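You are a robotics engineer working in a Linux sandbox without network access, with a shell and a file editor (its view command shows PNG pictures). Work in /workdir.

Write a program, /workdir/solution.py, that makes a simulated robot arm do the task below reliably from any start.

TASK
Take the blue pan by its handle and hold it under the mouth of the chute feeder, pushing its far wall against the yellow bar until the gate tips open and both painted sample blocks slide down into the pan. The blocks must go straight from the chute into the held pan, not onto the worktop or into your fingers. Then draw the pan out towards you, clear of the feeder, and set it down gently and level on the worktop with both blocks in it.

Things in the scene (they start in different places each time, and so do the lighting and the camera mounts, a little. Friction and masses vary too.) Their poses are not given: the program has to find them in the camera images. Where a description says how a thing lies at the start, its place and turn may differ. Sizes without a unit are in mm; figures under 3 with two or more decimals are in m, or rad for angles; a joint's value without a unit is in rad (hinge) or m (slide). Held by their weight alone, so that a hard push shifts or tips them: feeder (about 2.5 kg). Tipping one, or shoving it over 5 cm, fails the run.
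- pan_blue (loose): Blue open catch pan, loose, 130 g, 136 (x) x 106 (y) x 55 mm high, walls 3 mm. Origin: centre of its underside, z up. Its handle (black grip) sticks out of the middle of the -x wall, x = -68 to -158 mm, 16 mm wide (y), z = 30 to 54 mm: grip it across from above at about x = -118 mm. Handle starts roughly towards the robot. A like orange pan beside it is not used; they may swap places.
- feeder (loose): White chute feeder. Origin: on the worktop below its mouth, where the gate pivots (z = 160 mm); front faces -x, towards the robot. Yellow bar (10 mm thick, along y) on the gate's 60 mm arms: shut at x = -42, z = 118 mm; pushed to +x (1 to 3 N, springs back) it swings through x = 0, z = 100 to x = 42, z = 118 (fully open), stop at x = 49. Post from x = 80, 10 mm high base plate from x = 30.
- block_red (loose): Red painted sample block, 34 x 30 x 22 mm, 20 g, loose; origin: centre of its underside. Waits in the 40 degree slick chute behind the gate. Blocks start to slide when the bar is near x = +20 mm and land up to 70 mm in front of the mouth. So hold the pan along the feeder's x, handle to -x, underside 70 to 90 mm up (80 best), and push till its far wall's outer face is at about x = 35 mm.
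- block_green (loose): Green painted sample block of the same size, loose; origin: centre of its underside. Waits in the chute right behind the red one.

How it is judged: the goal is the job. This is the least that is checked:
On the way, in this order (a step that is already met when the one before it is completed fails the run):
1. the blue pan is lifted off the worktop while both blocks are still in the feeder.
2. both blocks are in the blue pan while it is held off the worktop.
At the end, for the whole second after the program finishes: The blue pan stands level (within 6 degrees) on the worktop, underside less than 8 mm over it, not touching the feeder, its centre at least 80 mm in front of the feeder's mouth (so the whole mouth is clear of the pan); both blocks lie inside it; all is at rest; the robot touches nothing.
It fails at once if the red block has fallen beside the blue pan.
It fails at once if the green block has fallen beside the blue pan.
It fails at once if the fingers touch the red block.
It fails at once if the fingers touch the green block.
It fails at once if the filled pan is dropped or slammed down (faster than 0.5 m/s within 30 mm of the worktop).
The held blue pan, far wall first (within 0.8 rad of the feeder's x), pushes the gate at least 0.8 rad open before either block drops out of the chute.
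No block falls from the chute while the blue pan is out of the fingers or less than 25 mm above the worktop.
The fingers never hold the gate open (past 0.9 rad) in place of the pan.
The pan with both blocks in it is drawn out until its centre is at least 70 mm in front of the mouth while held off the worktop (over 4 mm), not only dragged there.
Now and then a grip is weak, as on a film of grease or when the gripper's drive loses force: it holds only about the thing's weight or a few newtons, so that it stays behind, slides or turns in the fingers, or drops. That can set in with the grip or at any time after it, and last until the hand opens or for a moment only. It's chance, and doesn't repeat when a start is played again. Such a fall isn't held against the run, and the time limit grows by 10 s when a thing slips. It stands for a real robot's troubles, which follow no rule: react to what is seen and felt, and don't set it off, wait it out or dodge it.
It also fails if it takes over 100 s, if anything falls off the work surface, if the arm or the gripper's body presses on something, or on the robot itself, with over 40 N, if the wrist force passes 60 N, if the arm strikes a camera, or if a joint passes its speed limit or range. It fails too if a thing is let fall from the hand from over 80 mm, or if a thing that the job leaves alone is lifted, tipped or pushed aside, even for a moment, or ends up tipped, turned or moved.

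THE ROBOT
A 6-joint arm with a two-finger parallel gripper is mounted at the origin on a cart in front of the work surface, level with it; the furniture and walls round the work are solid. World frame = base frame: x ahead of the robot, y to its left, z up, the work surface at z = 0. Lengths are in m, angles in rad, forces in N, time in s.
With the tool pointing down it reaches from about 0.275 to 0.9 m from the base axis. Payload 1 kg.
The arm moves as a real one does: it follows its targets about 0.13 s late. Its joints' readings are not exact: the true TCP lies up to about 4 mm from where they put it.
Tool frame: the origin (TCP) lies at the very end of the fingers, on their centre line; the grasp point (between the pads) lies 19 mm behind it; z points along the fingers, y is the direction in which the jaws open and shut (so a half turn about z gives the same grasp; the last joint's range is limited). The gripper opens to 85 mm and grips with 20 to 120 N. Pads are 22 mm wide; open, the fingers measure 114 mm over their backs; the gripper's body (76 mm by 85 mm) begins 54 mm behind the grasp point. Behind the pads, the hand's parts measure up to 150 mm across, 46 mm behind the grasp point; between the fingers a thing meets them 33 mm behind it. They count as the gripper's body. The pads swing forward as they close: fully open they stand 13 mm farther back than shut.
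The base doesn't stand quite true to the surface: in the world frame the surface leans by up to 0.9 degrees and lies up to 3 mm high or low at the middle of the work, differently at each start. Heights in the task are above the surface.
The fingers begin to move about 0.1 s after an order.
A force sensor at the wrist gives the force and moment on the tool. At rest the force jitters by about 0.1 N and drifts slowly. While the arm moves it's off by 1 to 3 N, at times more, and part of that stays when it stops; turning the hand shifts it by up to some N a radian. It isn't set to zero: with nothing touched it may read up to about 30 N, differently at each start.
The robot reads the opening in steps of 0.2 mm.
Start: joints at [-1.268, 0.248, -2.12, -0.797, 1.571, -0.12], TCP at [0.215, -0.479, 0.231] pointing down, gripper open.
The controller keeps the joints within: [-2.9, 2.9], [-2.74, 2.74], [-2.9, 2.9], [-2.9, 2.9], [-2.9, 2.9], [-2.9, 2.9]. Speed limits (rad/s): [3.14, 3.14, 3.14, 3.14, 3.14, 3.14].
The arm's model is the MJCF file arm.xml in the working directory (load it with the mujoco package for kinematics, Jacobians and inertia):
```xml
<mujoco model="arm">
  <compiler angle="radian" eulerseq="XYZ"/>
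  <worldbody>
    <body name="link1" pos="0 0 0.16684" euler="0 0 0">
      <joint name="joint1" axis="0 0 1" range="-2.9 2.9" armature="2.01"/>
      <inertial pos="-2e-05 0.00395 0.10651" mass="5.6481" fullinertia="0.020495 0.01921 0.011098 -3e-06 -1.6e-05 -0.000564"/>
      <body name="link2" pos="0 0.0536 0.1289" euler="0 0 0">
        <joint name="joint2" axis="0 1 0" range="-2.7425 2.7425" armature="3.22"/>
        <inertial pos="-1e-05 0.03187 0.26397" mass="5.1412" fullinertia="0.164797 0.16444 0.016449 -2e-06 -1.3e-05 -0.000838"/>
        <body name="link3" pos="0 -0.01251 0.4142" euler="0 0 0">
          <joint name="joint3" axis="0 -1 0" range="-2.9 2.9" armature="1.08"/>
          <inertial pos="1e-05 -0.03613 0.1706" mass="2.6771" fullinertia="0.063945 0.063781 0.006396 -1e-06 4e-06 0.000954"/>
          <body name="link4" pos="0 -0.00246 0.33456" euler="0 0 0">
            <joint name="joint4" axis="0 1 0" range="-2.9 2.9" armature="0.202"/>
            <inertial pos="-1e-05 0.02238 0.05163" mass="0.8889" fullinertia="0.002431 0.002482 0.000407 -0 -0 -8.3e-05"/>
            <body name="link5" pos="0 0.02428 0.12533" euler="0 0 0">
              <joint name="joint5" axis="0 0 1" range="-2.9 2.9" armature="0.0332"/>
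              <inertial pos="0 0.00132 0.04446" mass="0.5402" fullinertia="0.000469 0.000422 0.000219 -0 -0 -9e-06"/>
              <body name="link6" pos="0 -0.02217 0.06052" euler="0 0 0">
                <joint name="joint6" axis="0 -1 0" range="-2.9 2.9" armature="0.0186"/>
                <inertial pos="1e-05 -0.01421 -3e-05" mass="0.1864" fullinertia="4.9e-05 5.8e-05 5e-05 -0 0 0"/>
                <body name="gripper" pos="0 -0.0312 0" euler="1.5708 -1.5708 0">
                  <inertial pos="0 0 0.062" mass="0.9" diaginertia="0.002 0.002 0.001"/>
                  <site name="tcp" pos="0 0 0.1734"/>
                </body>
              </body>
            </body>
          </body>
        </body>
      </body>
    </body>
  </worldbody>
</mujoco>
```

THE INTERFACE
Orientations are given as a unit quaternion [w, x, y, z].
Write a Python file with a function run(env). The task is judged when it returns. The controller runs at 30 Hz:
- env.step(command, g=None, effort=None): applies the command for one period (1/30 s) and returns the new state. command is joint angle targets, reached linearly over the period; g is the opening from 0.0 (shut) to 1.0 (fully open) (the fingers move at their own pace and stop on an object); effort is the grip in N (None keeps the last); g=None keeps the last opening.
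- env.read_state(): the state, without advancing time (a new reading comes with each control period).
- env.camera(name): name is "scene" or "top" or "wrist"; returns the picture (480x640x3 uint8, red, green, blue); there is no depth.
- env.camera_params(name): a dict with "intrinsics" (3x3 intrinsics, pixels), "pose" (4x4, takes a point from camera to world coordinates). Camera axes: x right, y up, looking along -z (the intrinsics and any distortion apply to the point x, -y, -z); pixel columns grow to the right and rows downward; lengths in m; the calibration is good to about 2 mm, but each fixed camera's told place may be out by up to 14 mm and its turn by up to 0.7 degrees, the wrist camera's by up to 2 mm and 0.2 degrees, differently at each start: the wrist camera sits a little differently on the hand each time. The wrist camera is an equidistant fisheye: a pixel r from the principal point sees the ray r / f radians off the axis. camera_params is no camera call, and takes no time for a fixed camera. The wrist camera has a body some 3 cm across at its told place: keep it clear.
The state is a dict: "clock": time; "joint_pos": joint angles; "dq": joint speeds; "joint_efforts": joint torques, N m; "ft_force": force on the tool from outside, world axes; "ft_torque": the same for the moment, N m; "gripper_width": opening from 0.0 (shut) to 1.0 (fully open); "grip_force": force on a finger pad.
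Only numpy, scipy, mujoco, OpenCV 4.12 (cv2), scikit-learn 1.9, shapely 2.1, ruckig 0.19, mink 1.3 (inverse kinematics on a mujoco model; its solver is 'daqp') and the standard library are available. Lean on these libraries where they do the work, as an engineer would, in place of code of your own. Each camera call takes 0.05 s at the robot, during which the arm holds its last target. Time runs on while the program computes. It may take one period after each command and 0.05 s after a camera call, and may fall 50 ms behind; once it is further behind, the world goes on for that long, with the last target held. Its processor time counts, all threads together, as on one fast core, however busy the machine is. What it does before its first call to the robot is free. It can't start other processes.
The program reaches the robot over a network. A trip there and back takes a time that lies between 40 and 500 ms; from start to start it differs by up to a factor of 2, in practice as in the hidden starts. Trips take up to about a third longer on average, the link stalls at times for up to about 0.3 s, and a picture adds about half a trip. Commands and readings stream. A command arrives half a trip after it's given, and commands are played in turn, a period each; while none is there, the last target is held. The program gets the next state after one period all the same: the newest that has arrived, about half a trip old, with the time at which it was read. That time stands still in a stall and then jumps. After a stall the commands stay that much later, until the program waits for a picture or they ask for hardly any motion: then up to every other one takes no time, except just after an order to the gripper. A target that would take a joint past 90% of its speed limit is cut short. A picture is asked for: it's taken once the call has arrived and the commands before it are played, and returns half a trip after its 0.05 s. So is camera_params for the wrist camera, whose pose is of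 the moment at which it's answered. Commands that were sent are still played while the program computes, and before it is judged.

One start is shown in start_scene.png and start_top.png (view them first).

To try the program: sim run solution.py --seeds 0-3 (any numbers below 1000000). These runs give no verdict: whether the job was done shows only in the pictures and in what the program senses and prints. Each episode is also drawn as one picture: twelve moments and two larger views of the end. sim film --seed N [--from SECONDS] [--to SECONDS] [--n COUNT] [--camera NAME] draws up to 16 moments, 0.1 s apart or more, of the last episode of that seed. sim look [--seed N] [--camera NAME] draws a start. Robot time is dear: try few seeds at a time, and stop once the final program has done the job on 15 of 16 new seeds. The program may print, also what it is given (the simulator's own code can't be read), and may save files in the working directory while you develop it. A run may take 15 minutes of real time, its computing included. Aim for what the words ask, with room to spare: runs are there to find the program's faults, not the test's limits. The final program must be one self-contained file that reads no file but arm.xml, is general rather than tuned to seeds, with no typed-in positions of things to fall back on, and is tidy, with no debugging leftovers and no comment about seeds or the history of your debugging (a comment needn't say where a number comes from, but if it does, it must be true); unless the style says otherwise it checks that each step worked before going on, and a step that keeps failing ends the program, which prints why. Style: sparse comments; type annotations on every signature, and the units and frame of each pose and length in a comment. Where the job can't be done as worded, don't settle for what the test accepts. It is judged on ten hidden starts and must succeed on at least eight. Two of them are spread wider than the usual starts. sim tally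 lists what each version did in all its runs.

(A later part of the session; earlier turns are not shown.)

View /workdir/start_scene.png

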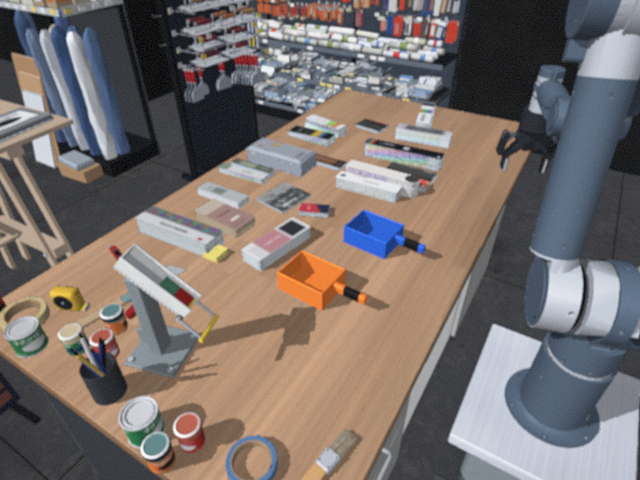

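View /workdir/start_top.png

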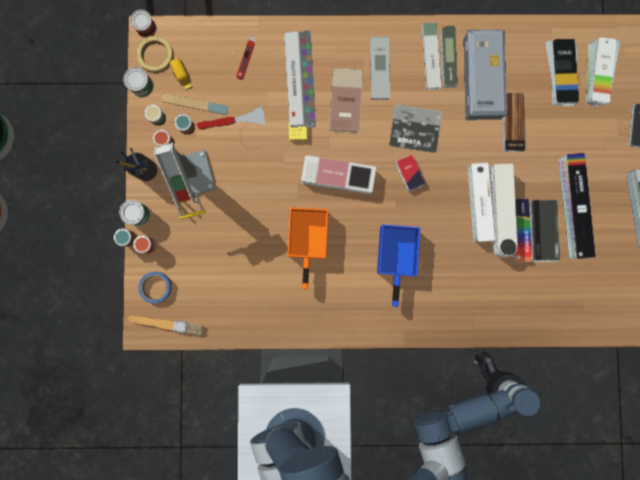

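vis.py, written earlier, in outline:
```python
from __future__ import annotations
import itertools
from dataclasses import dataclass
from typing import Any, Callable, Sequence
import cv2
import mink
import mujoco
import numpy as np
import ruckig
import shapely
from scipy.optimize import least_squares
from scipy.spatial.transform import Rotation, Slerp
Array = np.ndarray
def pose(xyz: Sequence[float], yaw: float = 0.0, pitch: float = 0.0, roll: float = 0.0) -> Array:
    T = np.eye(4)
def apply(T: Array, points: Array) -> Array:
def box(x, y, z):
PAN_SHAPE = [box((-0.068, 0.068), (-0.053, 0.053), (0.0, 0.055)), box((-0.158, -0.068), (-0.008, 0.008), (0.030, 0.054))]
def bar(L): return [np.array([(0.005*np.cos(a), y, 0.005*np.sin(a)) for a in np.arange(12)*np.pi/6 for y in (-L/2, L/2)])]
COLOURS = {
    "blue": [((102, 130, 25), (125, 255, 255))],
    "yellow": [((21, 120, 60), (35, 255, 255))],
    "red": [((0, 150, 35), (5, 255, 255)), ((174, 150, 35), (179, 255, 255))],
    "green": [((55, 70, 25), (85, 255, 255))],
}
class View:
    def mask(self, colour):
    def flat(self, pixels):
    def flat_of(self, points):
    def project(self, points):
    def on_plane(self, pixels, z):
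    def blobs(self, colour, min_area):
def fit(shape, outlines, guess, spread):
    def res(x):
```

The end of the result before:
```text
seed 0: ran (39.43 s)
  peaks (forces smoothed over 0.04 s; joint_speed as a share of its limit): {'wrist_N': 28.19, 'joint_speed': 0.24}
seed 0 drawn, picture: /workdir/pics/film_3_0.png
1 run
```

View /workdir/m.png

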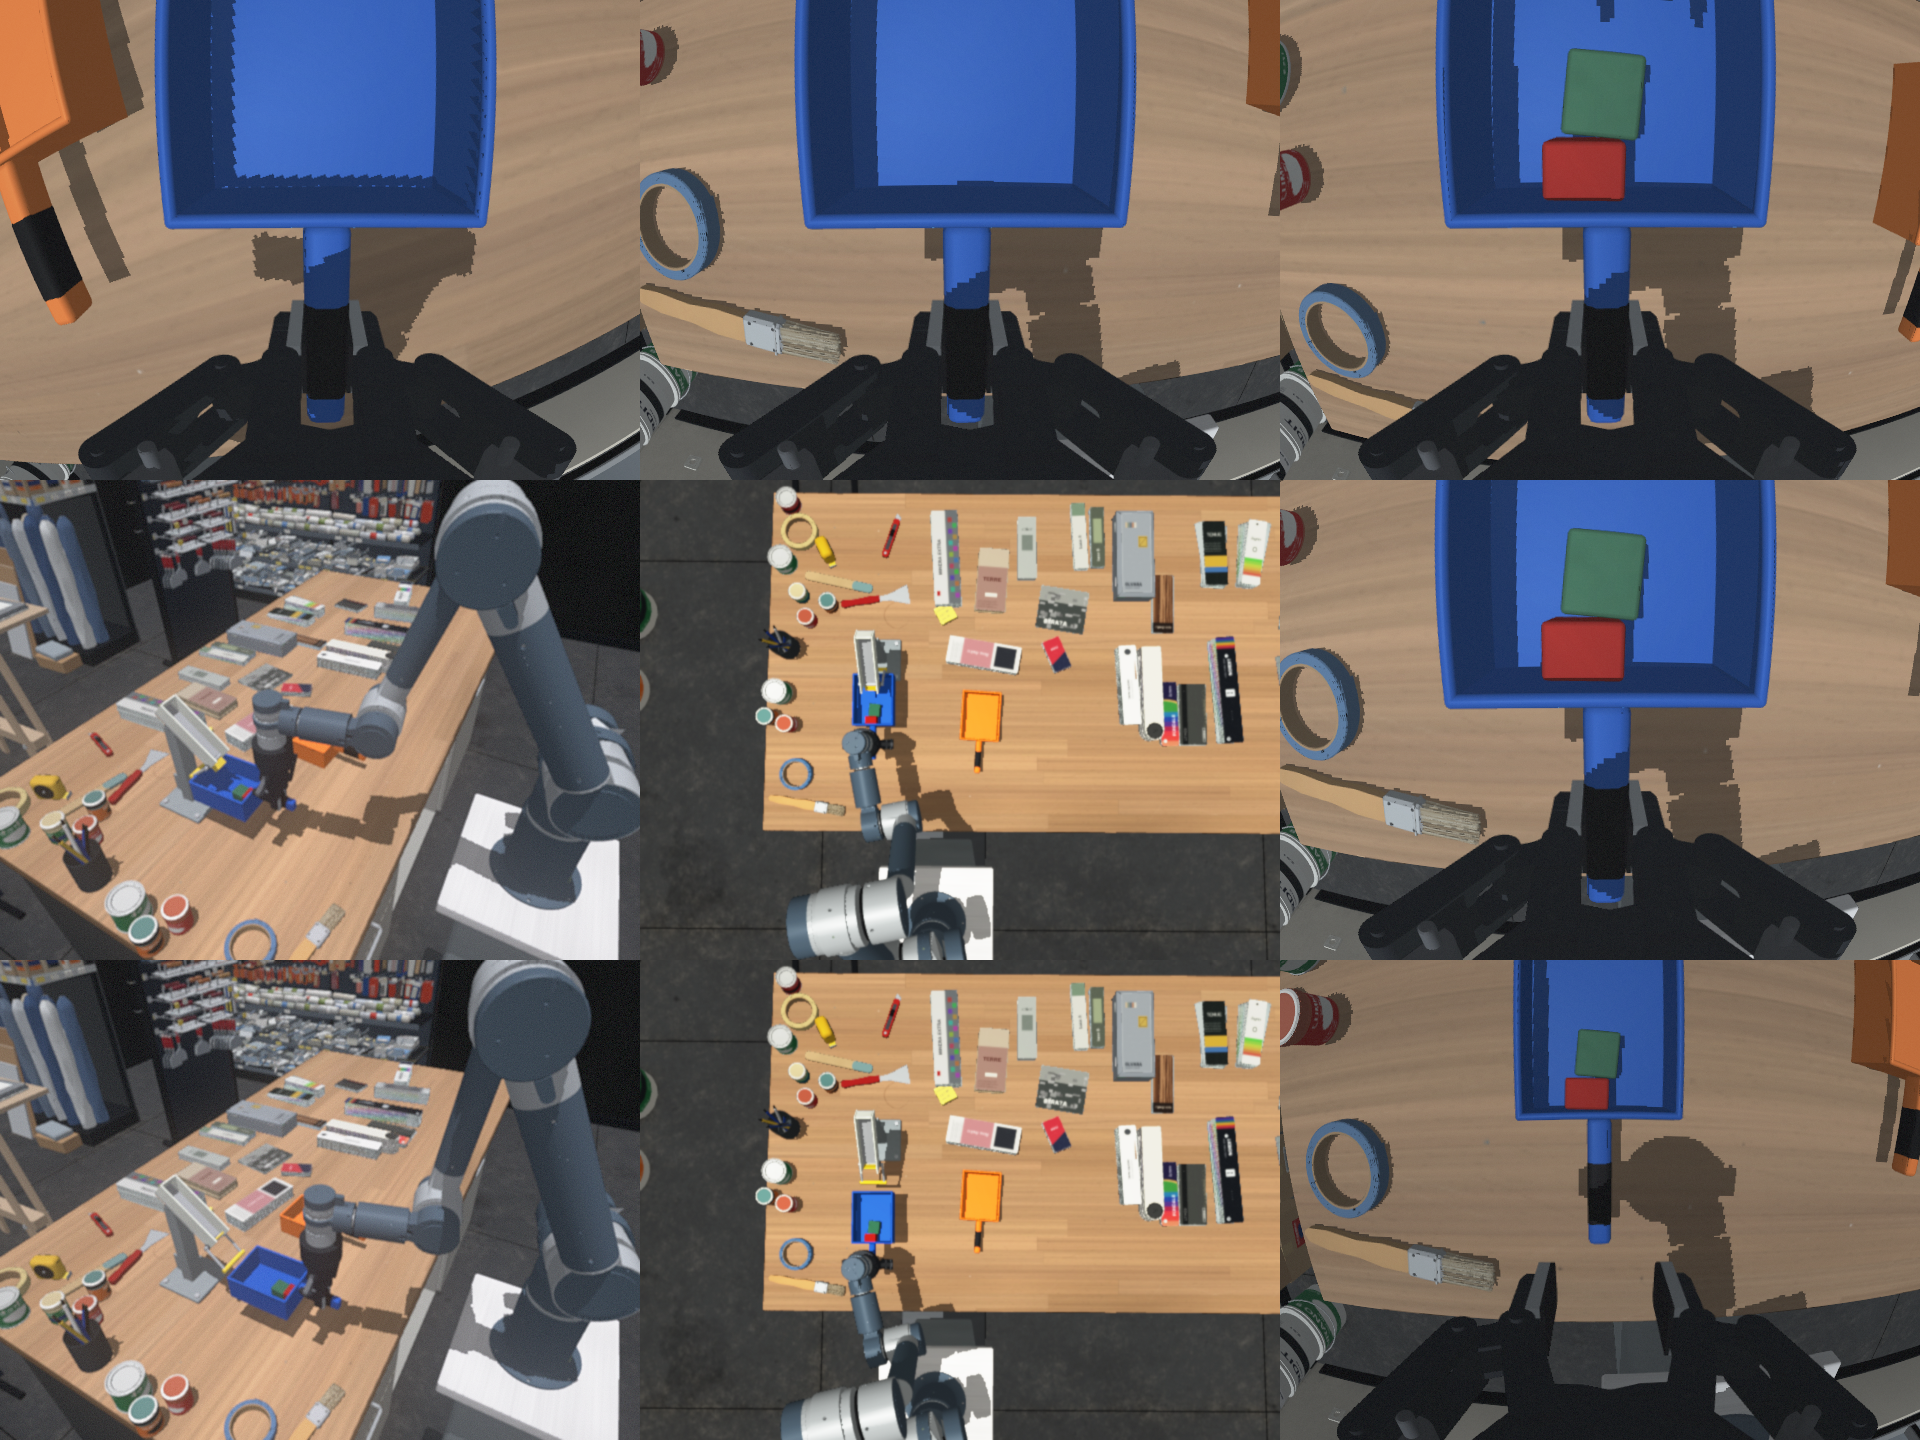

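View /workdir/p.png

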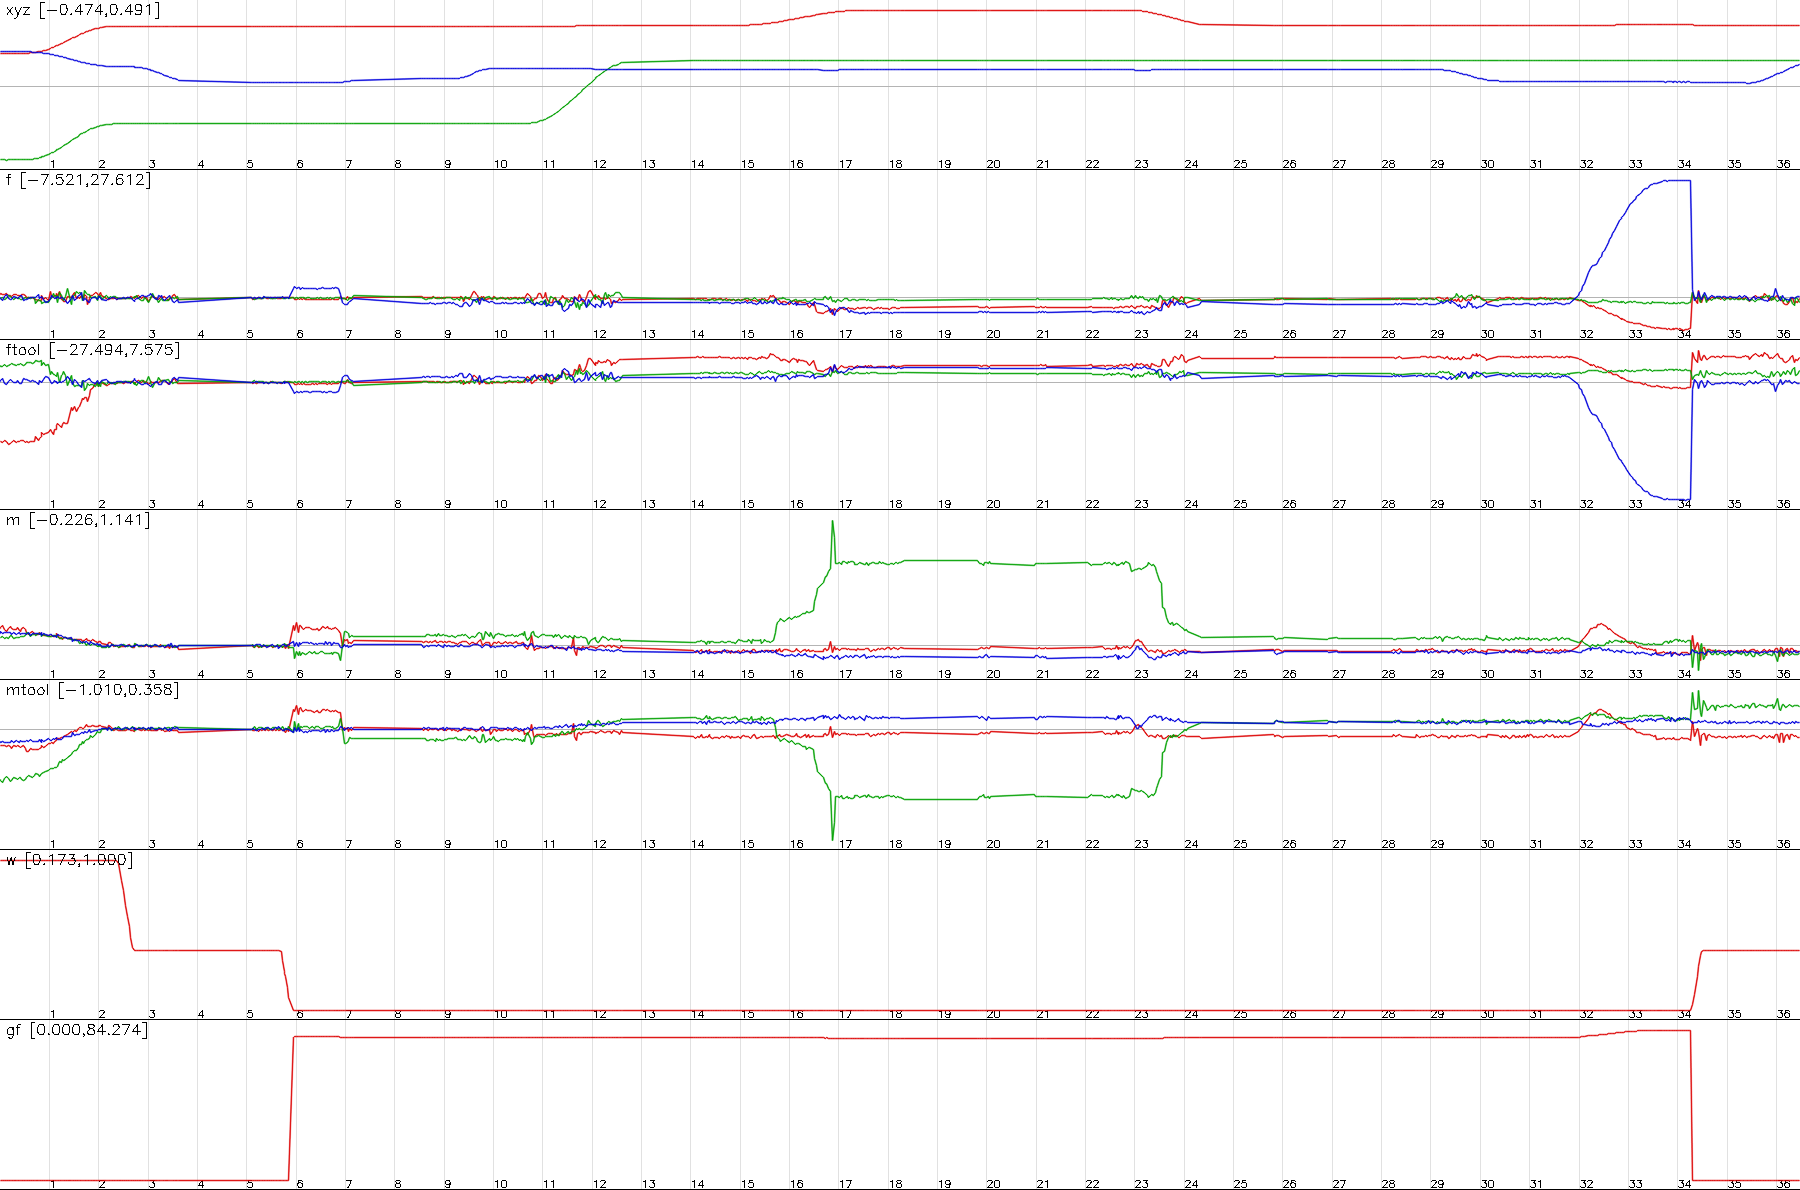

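```bash
cd /workdir; cat > solution.py <<'E'
"""Catch the feeder's two blocks in the blue pan, then set the pan down in front of it.

Lengths are in m, angles in rad, forces in N, times in s. A pose is a 4x4 matrix that takes
points from a thing's own frame to the world (base) frame, unless its comment says otherwise.
"""

import itertools
from collections import deque
from collections.abc import Callable, Sequence
from dataclasses import dataclass
from typing import Any

import cv2
import mink
import mujoco
import numpy as np
import ruckig
import shapely
from scipy.optimize import least_squares
from scipy.spatial.transform import Rotation, Slerp

Array = np.ndarray
Vector = Sequence[float] | Array

PERIOD = 1 / 30
ATTEMPTS = 4

# Corners of the pan's tray and handle: m, pan frame.
TRAY = np.array(list(itertools.product((-0.068, 0.068), (-0.053, 0.053), (0.0, 0.055))))
HANDLE = np.array(list(itertools.product((-0.158, -0.068), (-0.008, 0.008), (0.030, 0.054))))
NOSE = np.array([0.068, 0.0, 0.0])  # foot of the far wall: m, pan frame
GRIP = np.array([-0.118, 0.0, 0.040])  # where the pads go: m, pan frame
GRASP_POINT = np.array([0.0, 0.0, -0.019])  # m, tool frame
# What the pan and the opened fingers cover of the worktop: m, pan frame.
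FOOTPRINT = shapely.box(-0.068, -0.053, 0.068, 0.053) | shapely.box(-0.158, -0.038, 0.0, 0.038)

# The shut gate's bar and the top faces of the waiting blocks: m, feeder frame.
BAR_CENTRE = np.array([-0.042, 0.0, 0.118])
BAR = BAR_CENTRE + [(0.005 * np.cos(a), y, 0.005 * np.sin(a))
                    for a in np.arange(12) * np.pi / 6 for y in (-0.035, 0.035)]
BLOCKS = {"red": np.array([0.002, 0.0, 0.183]), "green": np.array([0.028, 0.0, 0.205])}

# Places of the pan's origin: m, feeder frame.
STANDOFF_X = -0.135
PUSHED_X = -0.035
BESIDE_Y = 0.16
CARRY_Z = 0.080

LOOK_Z = 0.21  # height of the TCP for a look at the pan: m, world frame
MIN_RADIUS = 0.30  # nearest the grasp point is planned to the base axis: m
OPENING = 0.5  # share of the full opening; narrow enough to pass a neighbouring handle
FIRM, LOOSE = 80.0, 20.0  # grip, N

COLOURS = {  # OpenCV HSV ranges
    "blue": [((102, 130, 25), (125, 255, 255))],
    "yellow": [((22, 130, 50), (35, 255, 255))],
    "red": [((0, 140, 30), (5, 255, 255)), ((172, 140, 30), (179, 255, 255))],
    "green": [((55, 65, 22), (85, 255, 255))],
}


class Failure(Exception):
    """The job can't go on."""


class Setback(Exception):
    """A step went wrong in a way that a fresh grip may mend."""


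def pose(xyz: Vector = (0, 0, 0), yaw: float = 0.0, pitch: float = 0.0, roll: float = 0.0) -> Array:
    T = np.eye(4)
    T[:3, :3] = Rotation.from_euler("ZYX", [yaw, pitch, roll]).as_matrix()
    T[:3, 3] = xyz
    return T


def apply(T: Array, points: Vector) -> Array:
    return np.asarray(points) @ T[:3, :3].T + T[:3, 3]


def yaw_of(T: Array) -> float:
    return float(np.arctan2(T[1, 0], T[0, 0]))


def tilt_of(T: Array) -> float:
    return float(np.arccos(np.clip(T[2, 2], -1, 1)))


def pitched(T: Array, point: Vector, angle: float) -> Array:
    """Pose T turned nose down about a point (m, T's own frame)."""
    return T @ pose(point, pitch=angle) @ pose(-np.asarray(point))


def hand_at(frame: Array, point: Vector) -> Array:
    """Tool pose that points down a frame's z with the grasp point at `point` (m, that frame)."""
    return frame @ pose(point, roll=np.pi) @ pose(-GRASP_POINT)


@dataclass
class View:
    hsv: Array
    intrinsics: Array  # pixels
    camera: Array  # pose of the camera
    fisheye: bool

    def mask(self, colour: str) -> Array:
        return np.bitwise_or.reduce([cv2.inRange(self.hsv, *span) for span in COLOURS[colour]])

    def blobs(self, colour: str, min_area: float) -> list[Array]:
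        """Outlines in pixels, largest first."""
        found, _ = cv2.findContours(self.mask(colour), cv2.RETR_EXTERNAL, cv2.CHAIN_APPROX_NONE)
        outlines = [c[:, 0] for c in found if cv2.contourArea(c) >= min_area]
        return sorted(outlines, key=cv2.contourArea, reverse=True)

    def undistort(self, pixels: Array) -> Array:
        """Pixels to the pinhole image plane at unit depth."""
        p = (pixels - self.intrinsics[:2, 2]) / self.intrinsics[0, 0]
        r = np.linalg.norm(p, axis=-1, keepdims=True) + 1e-9
        return p * np.tan(r) / r if self.fisheye else p

    def flatten(self, points: Array) -> Array:
        """Points (m, world frame) to the pinhole image plane at unit depth."""
        local = apply(np.linalg.inv(self.camera), points)
        return local[..., :2] * (1, -1) / np.maximum(-local[..., 2:], 0.01)

    def project(self, points: Array) -> Array:
        """Points (m, world frame) to pixels."""
        p = self.flatten(points)
        r = np.linalg.norm(p, axis=-1, keepdims=True) + 1e-9
        p = p * np.arctan(r) / r if self.fisheye else p
        return p * self.intrinsics[0, 0] + self.intrinsics[:2, 2]

    def at_height(self, pixels: Array, z: float) -> Array:
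        """Points (m, world frame) that the pixels show if they lie at height z."""
        p = self.undistort(pixels)
        rays = np.stack([p[..., 0], -p[..., 1], -np.ones(p.shape[:-1])], -1) @ self.camera[:3, :3].T
        return self.camera[:3, 3] + rays * (z - self.camera[2, 3]) / rays[..., 2:]

    def inside(self, pixels: Array) -> Array:
        return ((pixels > 1) & (pixels < np.array(self.hsv.shape[1::-1]) - 2)).all(-1)


def fit_outline(parts: list[Array], outlines: list[tuple[View, Array]], guess: Array,
                upright: bool) -> tuple[Array, float]:
    """Pose at which convex parts (m, own frame) match the outlines, and the share that matches."""
    samples = []
    for view, pixels in outlines:
        pixels = pixels[view.inside(pixels)]
        p = view.undistort(pixels[::max(1, len(pixels) // 120)])
        to_pixels = view.intrinsics[0, 0] / (1 + (p ** 2).sum(1)) ** (0.75 * view.fisheye)
        samples.append((view, p, shapely.points(p), to_pixels))
    spread = np.array([0.05, 0.05, 0.01 if upright else 0.05, 1.0] + [0.002 if upright else 0.3] * 2)

    def residuals(x: Array) -> Array:
        T = guess @ pose(x[:3], *x[3:])
        errors = []
        for view, p, points, to_pixels in samples:
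            shape = shapely.union_all(
                [shapely.multipoints(view.flatten(apply(T, part))).convex_hull for part in parts])
            side = np.where(shapely.contains_xy(shape, p), -1, 1)
            # An outline's pixel centres lie half a pixel inside the true edge.
            errors.append(side * shapely.distance(shape.boundary, points) * to_pixels + 0.5)
        return np.concatenate(errors + [x / spread])

    x = np.zeros(6)
    for loss, scale in (("soft_l1", 4.0), ("cauchy", 1.0)):
        result = least_squares(residuals, x, loss=loss, f_scale=scale, max_nfev=20, ftol=1e-3,
                               x_scale=[0.01] * 3 + [0.1] * 3)
        x = result.x
    return guess @ pose(x[:3], *x[3:]), float(np.mean(np.abs(result.fun[:-6]) < 2.0))


def pan_outline(view: View) -> Array | None:
    blobs = view.blobs("blue", 2500 if view.fisheye else 600)
    return blobs[0] if blobs else None


def fit_pan(view: View, guesses: list[Array]) -> Array | None:
    """The pan's pose from the best of the guessed poses, or None if none of them fits."""
    outline = pan_outline(view)
    best, best_share = None, 0.55
    for guess in guesses if outline is not None else []:
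        T, share = fit_outline([TRAY, HANDLE], [(view, outline)], guess, upright=not view.fisheye)
        if share > best_share:
            best, best_share = T, share
        if best_share > 0.93:
            break
    return best


def search_pan(view: View) -> Array | None:
    """The pose of a pan that stands anywhere in the view."""
    outline = pan_outline(view)
    if outline is None:
        return None
    points = view.at_height(outline, 0.045)[:, :2]
    centre = np.array(shapely.Polygon(points).centroid.coords[0])
    ahead = centre - points[np.argmax(np.linalg.norm(points - centre, axis=1))]
    yaws = np.arctan2(ahead[1], ahead[0]) + np.array([0, 1, -1, 2, -2, 3, -3, 4]) * np.pi / 4
    return fit_pan(view, [pose([*centre, 0.0], yaw) for yaw in yaws])


def search_feeder(view: View) -> Array | None:
    """Rough pose of the feeder: a yellow bar with the red and green blocks in line behind it."""
    seen = {colour: [view.at_height(b.mean(0), top[2]) for b in view.blobs(colour, 25)]
            for colour, top in BLOCKS.items()}
    if not all(seen.values()):
        return None
    best, best_error = None, 0.05
    for blob in view.blobs("yellow", 8):
        points = view.at_height(blob, BAR_CENTRE[2])
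        centre = points.mean(0)
        along = np.linalg.svd(points - centre, full_matrices=False)[2][0]
        for side in (-np.pi / 2, np.pi / 2):
            T = pose(centre, np.arctan2(along[1], along[0]) + side) @ pose(-BAR_CENTRE)
            error = abs(np.ptp(points @ along) - np.ptp(BAR[:, 1])) + sum(
                np.linalg.norm(seen[colour] - apply(T, top), axis=1).min()
                for colour, top in BLOCKS.items())
            if error < best_error:
                best, best_error = T, error
    return best


def fit_feeder(views: list[View], guess: Array) -> Array | None:
    """The feeder's pose from its bar in close views."""
    outlines = []
    for view in views:
        bars = [(view.at_height(blob, BAR_CENTRE[2]), blob) for blob in view.blobs("yellow", 300)]
        bars = [(np.linalg.norm(points.mean(0) - apply(guess, BAR_CENTRE)), blob)
                for points, blob in bars if 0.055 < np.ptp(points @ guess[:3, 1]) < 0.09]
        if not bars:
            return None
        outlines.append((view, min(bars, key=lambda bar: bar[0])[1]))
    centre = np.mean([view.at_height(blob, BAR_CENTRE[2]).mean(0) for view, blob in outlines], 0)
    start = pose(centre, yaw_of(guess)) @ pose(-BAR_CENTRE)
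    T, share = fit_outline([BAR], outlines, start, upright=True)
    return pose(T[:3, 3], yaw_of(T)) if share > 0.6 else None


def blocks_in_pan(view: View) -> set[str]:
    outline = pan_outline(view)
    if outline is None:
        return set()
    region = cv2.fillPoly(np.zeros(view.hsv.shape[:2], np.uint8), [outline], 255)
    if view.fisheye:  # a block at the picture's edge makes a notch in the outline
        edge = outline[outline[:, 1] < outline[:, 1].min() + 40]
        cv2.fillConvexPoly(region, cv2.convexHull(edge), 255)
    least = 120 if view.fisheye else 12  # pixels
    return {colour for colour in BLOCKS if cv2.countNonZero(view.mask(colour) & region) > least}


def free_spot(views: list[View], feeder: Array, pan: Array) -> Array:
    """Pose for the pan on bare worktop in front of the feeder; its present place counts as bare."""
    grid = np.stack(np.meshgrid(np.arange(-0.29, -0.05, 0.004), np.arange(-0.16, 0.16, 0.004), 0.0),
                    -1)[:, :, 0]  # m, feeder frame
    bare = np.zeros(grid.shape[:2], bool)
    for view in views:
        pixels = view.project(apply(feeder, grid)).astype(np.float32)
        hsv = cv2.remap(cv2.medianBlur(view.hsv, 5), pixels, None, cv2.INTER_NEAREST).astype(float)
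        wood = np.median(hsv[(np.abs(grid[..., 1]) < 0.05) & (grid[..., 0] > -0.18)], axis=0)
        bare |= (np.abs(hsv - wood)[..., :2] < (7, 45)).all(-1) & (hsv[..., 2] > 40)
    things = grid[cv2.morphologyEx(np.uint8(~bare), cv2.MORPH_OPEN, np.ones((2, 2))) > 0]
    in_pan = apply(np.linalg.inv(pan) @ feeder, things)
    things = things[~shapely.contains_xy(FOOTPRINT.buffer(0.03), in_pan[:, :2])]

    def merit(place: Array) -> float:
        room = shapely.distance(FOOTPRINT, shapely.points((things - place)[:, :2])).min(initial=0.03)
        radius = np.linalg.norm(apply(feeder, place + GRIP)[:2])
        return room - 0.1 * abs(place[1]) - max(0.0, MIN_RADIUS - radius)

    return feeder @ pose(max((np.array([STANDOFF_X, y, 0.0]) for y in np.linspace(-0.07, 0.07, 15)),
                             key=merit))


class Robot:
    def __init__(self, env: Any) -> None:
        self.env = env
        self.model = mink.Configuration(mujoco.MjModel.from_xml_path("arm.xml"))
        self.task = mink.FrameTask("tcp", "site", position_cost=1.0, orientation_cost=0.3)
        self.state = env.read_state()
        self.joints = np.array(self.state["joint_pos"])
        self.forces = deque([self.state["ft_force"]], maxlen=5)
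        self.wait(0.3)
        self.params = {name: env.camera_params(name) for name in ("top", "wrist")}
        self.state = env.read_state()
        self.mount = np.linalg.inv(self.tool()) @ self.params["wrist"]["pose"]  # camera in tool frame

    def forward(self, joints: Array) -> Array:
        self.model.update(joints)
        return self.model.get_transform_frame_to_world("tcp", "site").as_matrix()

    def inverse(self, target: Array) -> Array:
        self.model.update(self.joints)
        self.task.set_target(mink.SE3.from_matrix(target))
        for _ in range(20):
            if np.linalg.norm(self.task.compute_error(self.model)) < 2e-5:
                return self.model.q
            velocity = mink.solve_ik(self.model, [self.task], 1.0, "daqp", damping=1e-6)
            self.model.integrate_inplace(velocity, 1.0)
        raise Failure(f"the arm can't reach {target[:3, 3].round(3)}")

    def tool(self) -> Array:
        """Measured pose of the tool."""
        return self.forward(self.state["joint_pos"])

    def target(self) -> Array:
        """Commanded pose of the tool."""
        return self.forward(self.joints)

    def force(self) -> Array:
        return np.median(self.forces, axis=0)

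    def holds_handle(self) -> bool:
        return 0.12 < self.state["gripper_width"] < 0.36

    def step(self, opening: float | None = None, grip: float | None = None) -> None:
        self.state = self.env.step(self.joints, opening, grip)
        self.forces.append(self.state["ft_force"])

    def wait(self, seconds: float) -> None:
        for _ in range(round(seconds / PERIOD)):
            self.step()

    def wait_until(self, done: Callable[[], bool], timeout: float) -> bool:
        for _ in range(round(timeout / PERIOD)):
            if done():
                return True
            self.step()
        return False

    def settle(self) -> None:
        self.wait_until(lambda: np.abs(self.state["joint_pos"] - self.joints).max() < 1e-3, 1.2)

    def move(self, goal: Array, speed: float = 0.3, max_force: float = 15.0,
             alarm: Callable[[], bool] = lambda: False) -> bool:
        """Take the tool straight to a pose at up to `speed` (m/s); False if it had to stop."""
        start = self.target()
        turns = Rotation.from_matrix([start[:3, :3], goal[:3, :3]])
        between = Slerp([0, 1], turns)
        length = max(np.linalg.norm(goal[:3, 3] - start[:3, 3]),
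                     0.25 * (turns[0].inv() * turns[1]).magnitude(), 1e-6)
        profile, plan, now = ruckig.Ruckig(1, PERIOD), ruckig.InputParameter(1), ruckig.OutputParameter(1)
        plan.current_position, plan.target_position = [0.0], [length]
        plan.max_velocity, plan.max_acceleration, plan.max_jerk = [speed], [0.7], [4.0]
        rest, touch, stopped, result = self.force(), None, False, ruckig.Result.Working
        while result == ruckig.Result.Working:
            result = profile.update(plan, now)
            now.pass_to_input(plan)
            share = float(np.clip(now.new_position[0] / length, 0, 1))
            T = pose(start[:3, 3] + share * (goal[:3, 3] - start[:3, 3]))
            T[:3, :3] = between(share).as_matrix()
            self.joints = self.inverse(T)
            self.step()
            if touch is None and np.linalg.norm(self.force() - rest) > max_force:
                touch = np.array(self.state["joint_pos"])
            if not stopped and (touch is not None or alarm()):
                stopped = True
                plan.control_interface = ruckig.ControlInterface.Velocity
                plan.max_acceleration, plan.max_jerk = [2.0], [30.0]
        if touch is not None:  # the readings come late, so the target has run on past the contact
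            for self.joints in np.linspace(self.joints, touch, 10):
                self.step()
        self.settle()
        return not stopped

    def open(self) -> None:
        self.step(OPENING, FIRM)
        if not self.wait_until(lambda: abs(self.state["gripper_width"] - OPENING) < 0.05, 2.5):
            raise Failure("the gripper doesn't open")

    def close(self) -> None:
        self.step(0.0, FIRM)
        self.wait_until(lambda: self.state["grip_force"] > 0.8 * FIRM, 1.6)
        self.wait(0.15)

    def look(self, name: str = "wrist") -> View:
        hsv = cv2.cvtColor(self.env.camera(name), cv2.COLOR_RGB2HSV)
        self.state = self.env.read_state()
        params, wrist = self.params[name], name == "wrist"
        return View(hsv, params["intrinsics"], self.tool() @ self.mount if wrist else params["pose"], wrist)


class Job:
    def __init__(self, env: Any) -> None:
        self.robot = Robot(env)
        self.feeder = self.pan = self.home = self.park = np.eye(4)  # poses, set by the survey
        self.grip = GRIP  # where the pads are on the handle: m, pan frame
        self.filled = False

    def run(self) -> None:
        self.survey()
        for _ in range(ATTEMPTS):
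            try:
                self.pick()
                if not self.filled:
                    self.fill()
                self.deliver()
                return
            except Setback as setback:
                print(f"Setback: {setback}.")
                self.recover()
        raise Failure(f"no success in {ATTEMPTS} attempts")

    def in_feeder(self, T: Array) -> Array:
        """A pose's origin: m, feeder frame."""
        return apply(np.linalg.inv(self.feeder), T[:3, 3])

    def under_feeder(self) -> bool:
        x, y, _ = self.in_feeder(self.pan)
        return x > STANDOFF_X + 0.012 and abs(y) < 0.10

    def travel(self, goal: Array, speed: float = 0.4) -> None:
        if not self.robot.move(goal, speed):
            raise Failure("the hand ran into something")

    def survey(self) -> None:
        for _ in range(3):
            top = self.robot.look("top")
            pan, feeder = search_pan(top), search_feeder(top)
            if pan is not None and feeder is not None:
                break
        else:
            raise Failure(f"the top camera shows no {'blue pan' if pan is None else 'feeder'}")
        self.robot.open()
        for height in (0.27, 0.25):  # of the grasp point: m, feeder frame
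            views = []
            for y in (0.07, -0.07):
                self.travel(hand_at(feeder @ pose([-0.135, y, height], pitch=-0.3), (0, 0, 0)))
                views.append(self.robot.look())
            close = fit_feeder(views, feeder)
            if close is not None:
                break
        else:
            raise Failure("the wrist camera shows no yellow bar")
        self.feeder, self.pan = close, pan
        self.locate_pan()
        self.home = pose(self.pan[:3, 3], yaw_of(self.pan))
        self.park = free_spot(views, self.feeder, self.home)

    def locate_pan(self) -> None:
        """Measure the loose pan's pose from straight above it."""
        for _ in range(3):
            guess = self.pan
            above = pose([*guess[:2, 3], 0.0], yaw_of(guess))
            self.travel(hand_at(above, (-0.09, 0.0, LOOK_Z - GRASP_POINT[2])))
            view = self.robot.look()
            pan = fit_pan(view, [guess])
            pan = search_pan(view) if pan is None else pan
            if pan is not None:
                self.pan = pan
                if np.linalg.norm(apply(pan, GRIP) - apply(guess, GRIP)) < 0.04:
                    return
        raise Failure("the wrist camera can't make out the blue pan")

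    def see_held_pan(self) -> View | None:
        """Measure the pan's pose and the grip on it; None if the pan isn't in the fingers."""
        view = self.robot.look()
        tool = self.robot.tool()
        level = tool @ np.linalg.inv(hand_at(np.eye(4), self.grip))
        pan = fit_pan(view, [pitched(level, self.grip, angle) for angle in (0.0, 0.4, 0.8, 1.2)])
        if pan is None:
            return None
        self.pan = pan
        grip = apply(np.linalg.inv(pan) @ tool, GRASP_POINT)
        if not self.robot.holds_handle() or np.linalg.norm(grip - GRIP) > 0.05:
            return None
        self.grip = grip
        return view

    def check_grip(self) -> View:
        view = self.see_held_pan()
        if view is None:
            raise Setback("the pan is not in the fingers")
        turn = np.linalg.inv(hand_at(self.pan, self.grip)) @ self.robot.tool()
        if tilt_of(turn) > 0.05 or self.grip_is_weak():
            raise Setback(f"the grip is weak (the pan has turned {tilt_of(turn):.2f} rad in it)")
        return view

    def grip_is_weak(self) -> bool:
        return self.robot.state["grip_force"] < 0.4 * FIRM or not self.robot.holds_handle()

    def carry(self, goal: Array, speed: float = 0.25) -> None:
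        """Take the held pan to a pose."""
        if not self.robot.move(hand_at(goal, self.grip), speed, 10.0, self.grip_is_weak):
            raise Setback("the grip gave way" if self.grip_is_weak() else "the pan ran into something")
        self.pan = goal

    def pick(self) -> None:
        if tilt_of(self.pan) > 0.9:
            raise Failure("the pan has fallen over")
        # A pan propped on something is gripped from above all the same, then set down level.
        self.grip = GRIP
        upright = pose(apply(self.pan, GRIP), yaw_of(self.pan)) @ pose(-GRIP)
        upright[2, 3] = max(upright[2, 3], self.home[2, 3] - 0.012)
        self.travel(hand_at(upright, GRIP + (0, 0, 0.06)), 0.3)
        if not self.robot.move(hand_at(upright, GRIP), 0.08, 8.0):
            raise Setback("the fingers met something on the way to the handle")
        self.robot.close()
        if not self.robot.holds_handle():
            raise Setback("the fingers missed the handle")
        if self.under_feeder():  # stay below the bar until clear of it
            lifted = pose((0, 0, 0.015)) @ upright
            self.carry(lifted, 0.1)
            back = self.feeder[:3, 0] * (STANDOFF_X - self.in_feeder(lifted)[0])
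            upright = pose(back) @ lifted
            self.carry(upright, 0.1)
        height = max(self.home[2, 3] + CARRY_Z, upright[2, 3] + 0.04)  # m, world frame
        self.carry(pose([*upright[:2, 3], height], yaw_of(upright)), 0.15)
        self.check_grip()

    def go_to_front(self, y: float) -> None:
        """Carry the pan round the bar to the standoff line, at y (m, feeder frame)."""
        here = self.in_feeder(self.pan)
        if here[0] > STANDOFF_X + 0.012:
            self.carry(self.feeder @ pose([STANDOFF_X, np.clip(here[1], -BESIDE_Y, BESIDE_Y), CARRY_Z]))
        self.carry(self.feeder @ pose([STANDOFF_X, y, CARRY_Z]))

    def fill(self) -> None:
        self.go_to_front(0.0)
        self.check_grip()
        for extra in (0.0, 0.003, 0.005):  # m, along the feeder's x
            pushed = self.feeder @ pose([PUSHED_X + extra, 0.0, CARRY_Z])
            self.robot.move(hand_at(pushed, self.grip), 0.05, 8.0, self.grip_is_weak)
            for _ in range(3):
                self.robot.wait_until(self.grip_is_weak, 0.5)
                caught = blocks_in_pan(self.check_grip())
                if len(caught) == len(BLOCKS):
                    break
            self.carry(self.feeder @ pose([STANDOFF_X, 0.0, CARRY_Z]), 0.08)
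            self.filled = self.holds_blocks(self.check_grip())
            if self.filled:
                return
        raise Failure("the blocks don't come out of the chute into the pan")

    def holds_blocks(self, view: View) -> bool:
        """Whether both blocks show in the pan, which must be clear of the chute."""
        seen = blocks_in_pan(view)
        if len(seen) < len(BLOCKS):  # the wrist camera misses the pan's far end
            seen |= blocks_in_pan(self.robot.look("top"))
        return len(seen) == len(BLOCKS)

    def deliver(self) -> None:
        self.go_to_front(self.in_feeder(self.park)[1])
        self.carry(pose((0, 0, 0.008)) @ self.park, 0.08)
        self.touch_down(self.park)
        self.let_go()
        self.pan = self.park
        self.locate_pan()
        if tilt_of(self.pan) > 0.07 or self.in_feeder(self.pan)[0] > -0.10:
            raise Setback("the pan doesn't stand level and clear of the feeder")
        if not self.holds_blocks(self.robot.look()):
            raise Failure("a block is missing from the pan")

    def touch_down(self, spot: Array) -> None:
        """Creep down from just over a pose on the worktop until the worktop takes the pan."""
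        self.robot.wait(0.3)
        self.robot.move(hand_at(pose((0, 0, -0.009)) @ spot, self.grip), 0.005, 3.5)

    def let_go(self) -> None:
        self.robot.open()
        raised = self.robot.target()
        raised[2, 3] = max(raised[2, 3], 0.10)
        self.travel(raised, 0.2)

    def recover(self) -> None:
        """Put down the pan if it is still in the fingers, open them and find the pan anew."""
        self.robot.wait(0.3)
        if self.see_held_pan() is not None:
            self.put_down_slipped()
        self.let_go()
        tool = self.robot.target()
        self.travel(pose((0, 0, max(0.0, 0.27 - tool[2, 3]))) @ tool)
        pan = search_pan(self.robot.look())
        pan = search_pan(self.robot.look("top")) if pan is None else pan
        if pan is None:
            raise Failure("the blue pan is nowhere to be seen")
        self.pan = pan
        self.locate_pan()

    def put_down_slipped(self) -> None:
        """Stand a drooping pan on its nose on a free spot and let the worktop turn it level."""
        robot = self.robot
        droop = max(0.0, float(np.arctan2(-self.pan[2, 0], self.pan[2, 2])))
        spot = min((self.home, self.park), key=lambda T: np.linalg.norm(T[:2, 3] - self.pan[:2, 3]))

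        def hand_for(angle: float, lift: float) -> Array:
            """Upright tool pose with the pan's nose `lift` (m) over its place at the spot."""
            point = apply(pitched(pose((0, 0, lift)), NOSE, angle), self.grip)
            return hand_at(spot, point)

        if self.under_feeder():
            back = self.feeder[:3, 0] * (STANDOFF_X - self.in_feeder(self.pan)[0])
            robot.move(pose(back) @ robot.target(), 0.08, 10.0)
        over = hand_for(droop, 0.008)
        if np.linalg.norm((over - robot.target())[:2, 3]) > 0.05:
            high = hand_for(droop, 0.075)
            robot.move(pose((0, 0, high[2, 3] - robot.target()[2, 3])) @ robot.target(), 0.15)
            robot.move(high, 0.15)
        if self.see_held_pan() is None:
            return
        robot.move(over, 0.08)
        robot.step(grip=LOOSE)
        for angle in np.arange(droop - 0.2, 0.0, -0.2):
            robot.move(hand_for(angle, 0.0), 0.06)
        robot.move(hand_for(0.0, 0.008), 0.06)
        self.touch_down(spot)


def run(env: Any) -> None:
    try:
        Job(env).run()
    except Failure as failure:
        print(f"Stopped: {failure}.")
    else:
        print("Done: the pan stands in front of the feeder with both blocks in it.")
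E
cat > t3.py <<'E'
from solution import *
from vis import show
import pickle,time
mk=lambda p:View(cv2.cvtColor(p[1],cv2.COLOR_RGB2HSV),p[2]['intrinsics'],p[2]['pose'],p[0]=='wrist')
P,_=pickle.load(open('d/p1.pkl','rb'));V=[mk(p) for p in P]
for f in ['start_top.png']+[f'pics/look_{i}.png' for i in range(1,7)]:
    v=View(cv2.cvtColor(cv2.imread(f),cv2.COLOR_BGR2HSV),V[0].intrinsics,V[0].camera,False);t=time.time()
    print(show(search_pan(v)),show(search_feeder(v)),time.time()-t)
F=fit_feeder(V[3:5],search_feeder(V[0]));print(show(F),show(free_spot(V[3:5],F,search_pan(V[0]))))
for i in (1,5,6): print(show(search_pan(V[i])))
P,_=pickle.load(open('d/p2.pkl','rb'))
for p in P:
    v=mk(p);print(p[0],blocks_in_pan(v))
    if p[0]=='wrist':
        lv=p[3]@np.linalg.inv(hand_at(np.eye(4),GRIP));T,s=fit_outline([TRAY,HANDLE],[(v,pan_outline(v))],lv,False);print(show(np.linalg.inv(lv)@T),s,apply(np.linalg.inv(T)@p[3],GRASP_POINT))
E
python t3.py
```

```text
(array([ 540.7, -289. ,  -27.9]), array([-4.89,  0.01, -0.02])) (array([675.3, 286.9,   0. ]), array([14.35,  0.  ,  0.  ])) 0.02177739143371582
(array([ 501. , -283.1,  -22.6]), array([-19.3 ,   0.  ,  -0.02])) (array([655.4, 165.6,   0. ]), array([-1.26,  0.  ,  0.  ])) 0.021917104721069336
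(array([ 630.7, -114.8,   -3.9]), array([ 1.245e+01, -1.000e-02,  1.000e-02])) (array([706.2, 166.8,   0. ]), array([16.27,  0.  ,  0.  ])) 0.019961118698120117
(array([ 588.5, -242.3,  -26.8]), array([ 8.21, -0.01, -0.01])) (array([667.5, 191. ,   0. ]), array([2.25, 0.  , 0.  ])) 0.02055835723876953
(array([544.2,  14.5, -35.4]), array([4.36, 0.01, 0.02])) (array([588.4, 255.5,   0. ]), array([10.24,  0.  ,  0.  ])) 0.020855426788330078
(array([ 510.1, -302.2,  -23.8]), array([12.78,  0.  , -0.05])) (array([626.9, 228.4,   0. ]), array([1.85, 0.  , 0.  ])) 0.018545150756835938
(array([ 599.1, -345.5,  -49.6]), array([19.64,  0.  , -0.04])) (array([645.7, 199.3,   0. ]), array([5.6, 0. , 0. ])) 0.022042274475097656
(array([644.4, 167.4,   4.1]), array([0.37, 0.  , 0.  ])) (array([509.4, 166.5,   4.1]), array([0.37, 0.  , 0.  ]))
(array([ 498. , -277.5,    6.7]), array([-18.49,  -1.26,   1.07]))
(array([ 496.2, -278. ,    5.9]), array([-18.48,   0.38,   1.06]))
(array([ 497.1, -278.6,    5.9]), array([-18.49,  -0.17,   0.83]))
wrist set()
(array([ 0.2, -0.3, -0.9]), array([-0.08, -0.2 ,  0.75])) 0.9007633587786259 [-0.11810539  0.00066739  0.04126323]
wrist set()
(array([ 0.3, -1.1, -1.1]), array([ 0.17, -0.16,  0.23])) 0.9007633587786259 [-0.11818623  0.00158724  0.04139741]
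wrist set()
(array([ 0.4, -0.8, -1. ]), array([ 0.24, -0.24,  0.55])) 0.8854961832061069 [-0.1181903   0.00173523  0.0414905 ]
wrist {'green', 'red'}
(array([-0. , -1.1, -1.8]), array([0.17, 0.26, 0.35])) 0.8931297709923665 [-0.11816799  0.00165038  0.0412096 ]
scene set()
top {'green', 'red'}
wrist {'green', 'red'}
(array([ 0.4, -0.9, -1. ]), array([ 0.22, -0.26,  0.52])) 0.8931297709923665 [-0.11819877  0.00172314  0.04155192]
scene {'green', 'red'}
top set()
wrist {'green', 'red'}
(array([   8.9,    2.6, -124.1]), array([ 0.18, -0.82,  1.87])) 0.9574468085106383 [-0.12451496  0.00315202  0.16583464]
```

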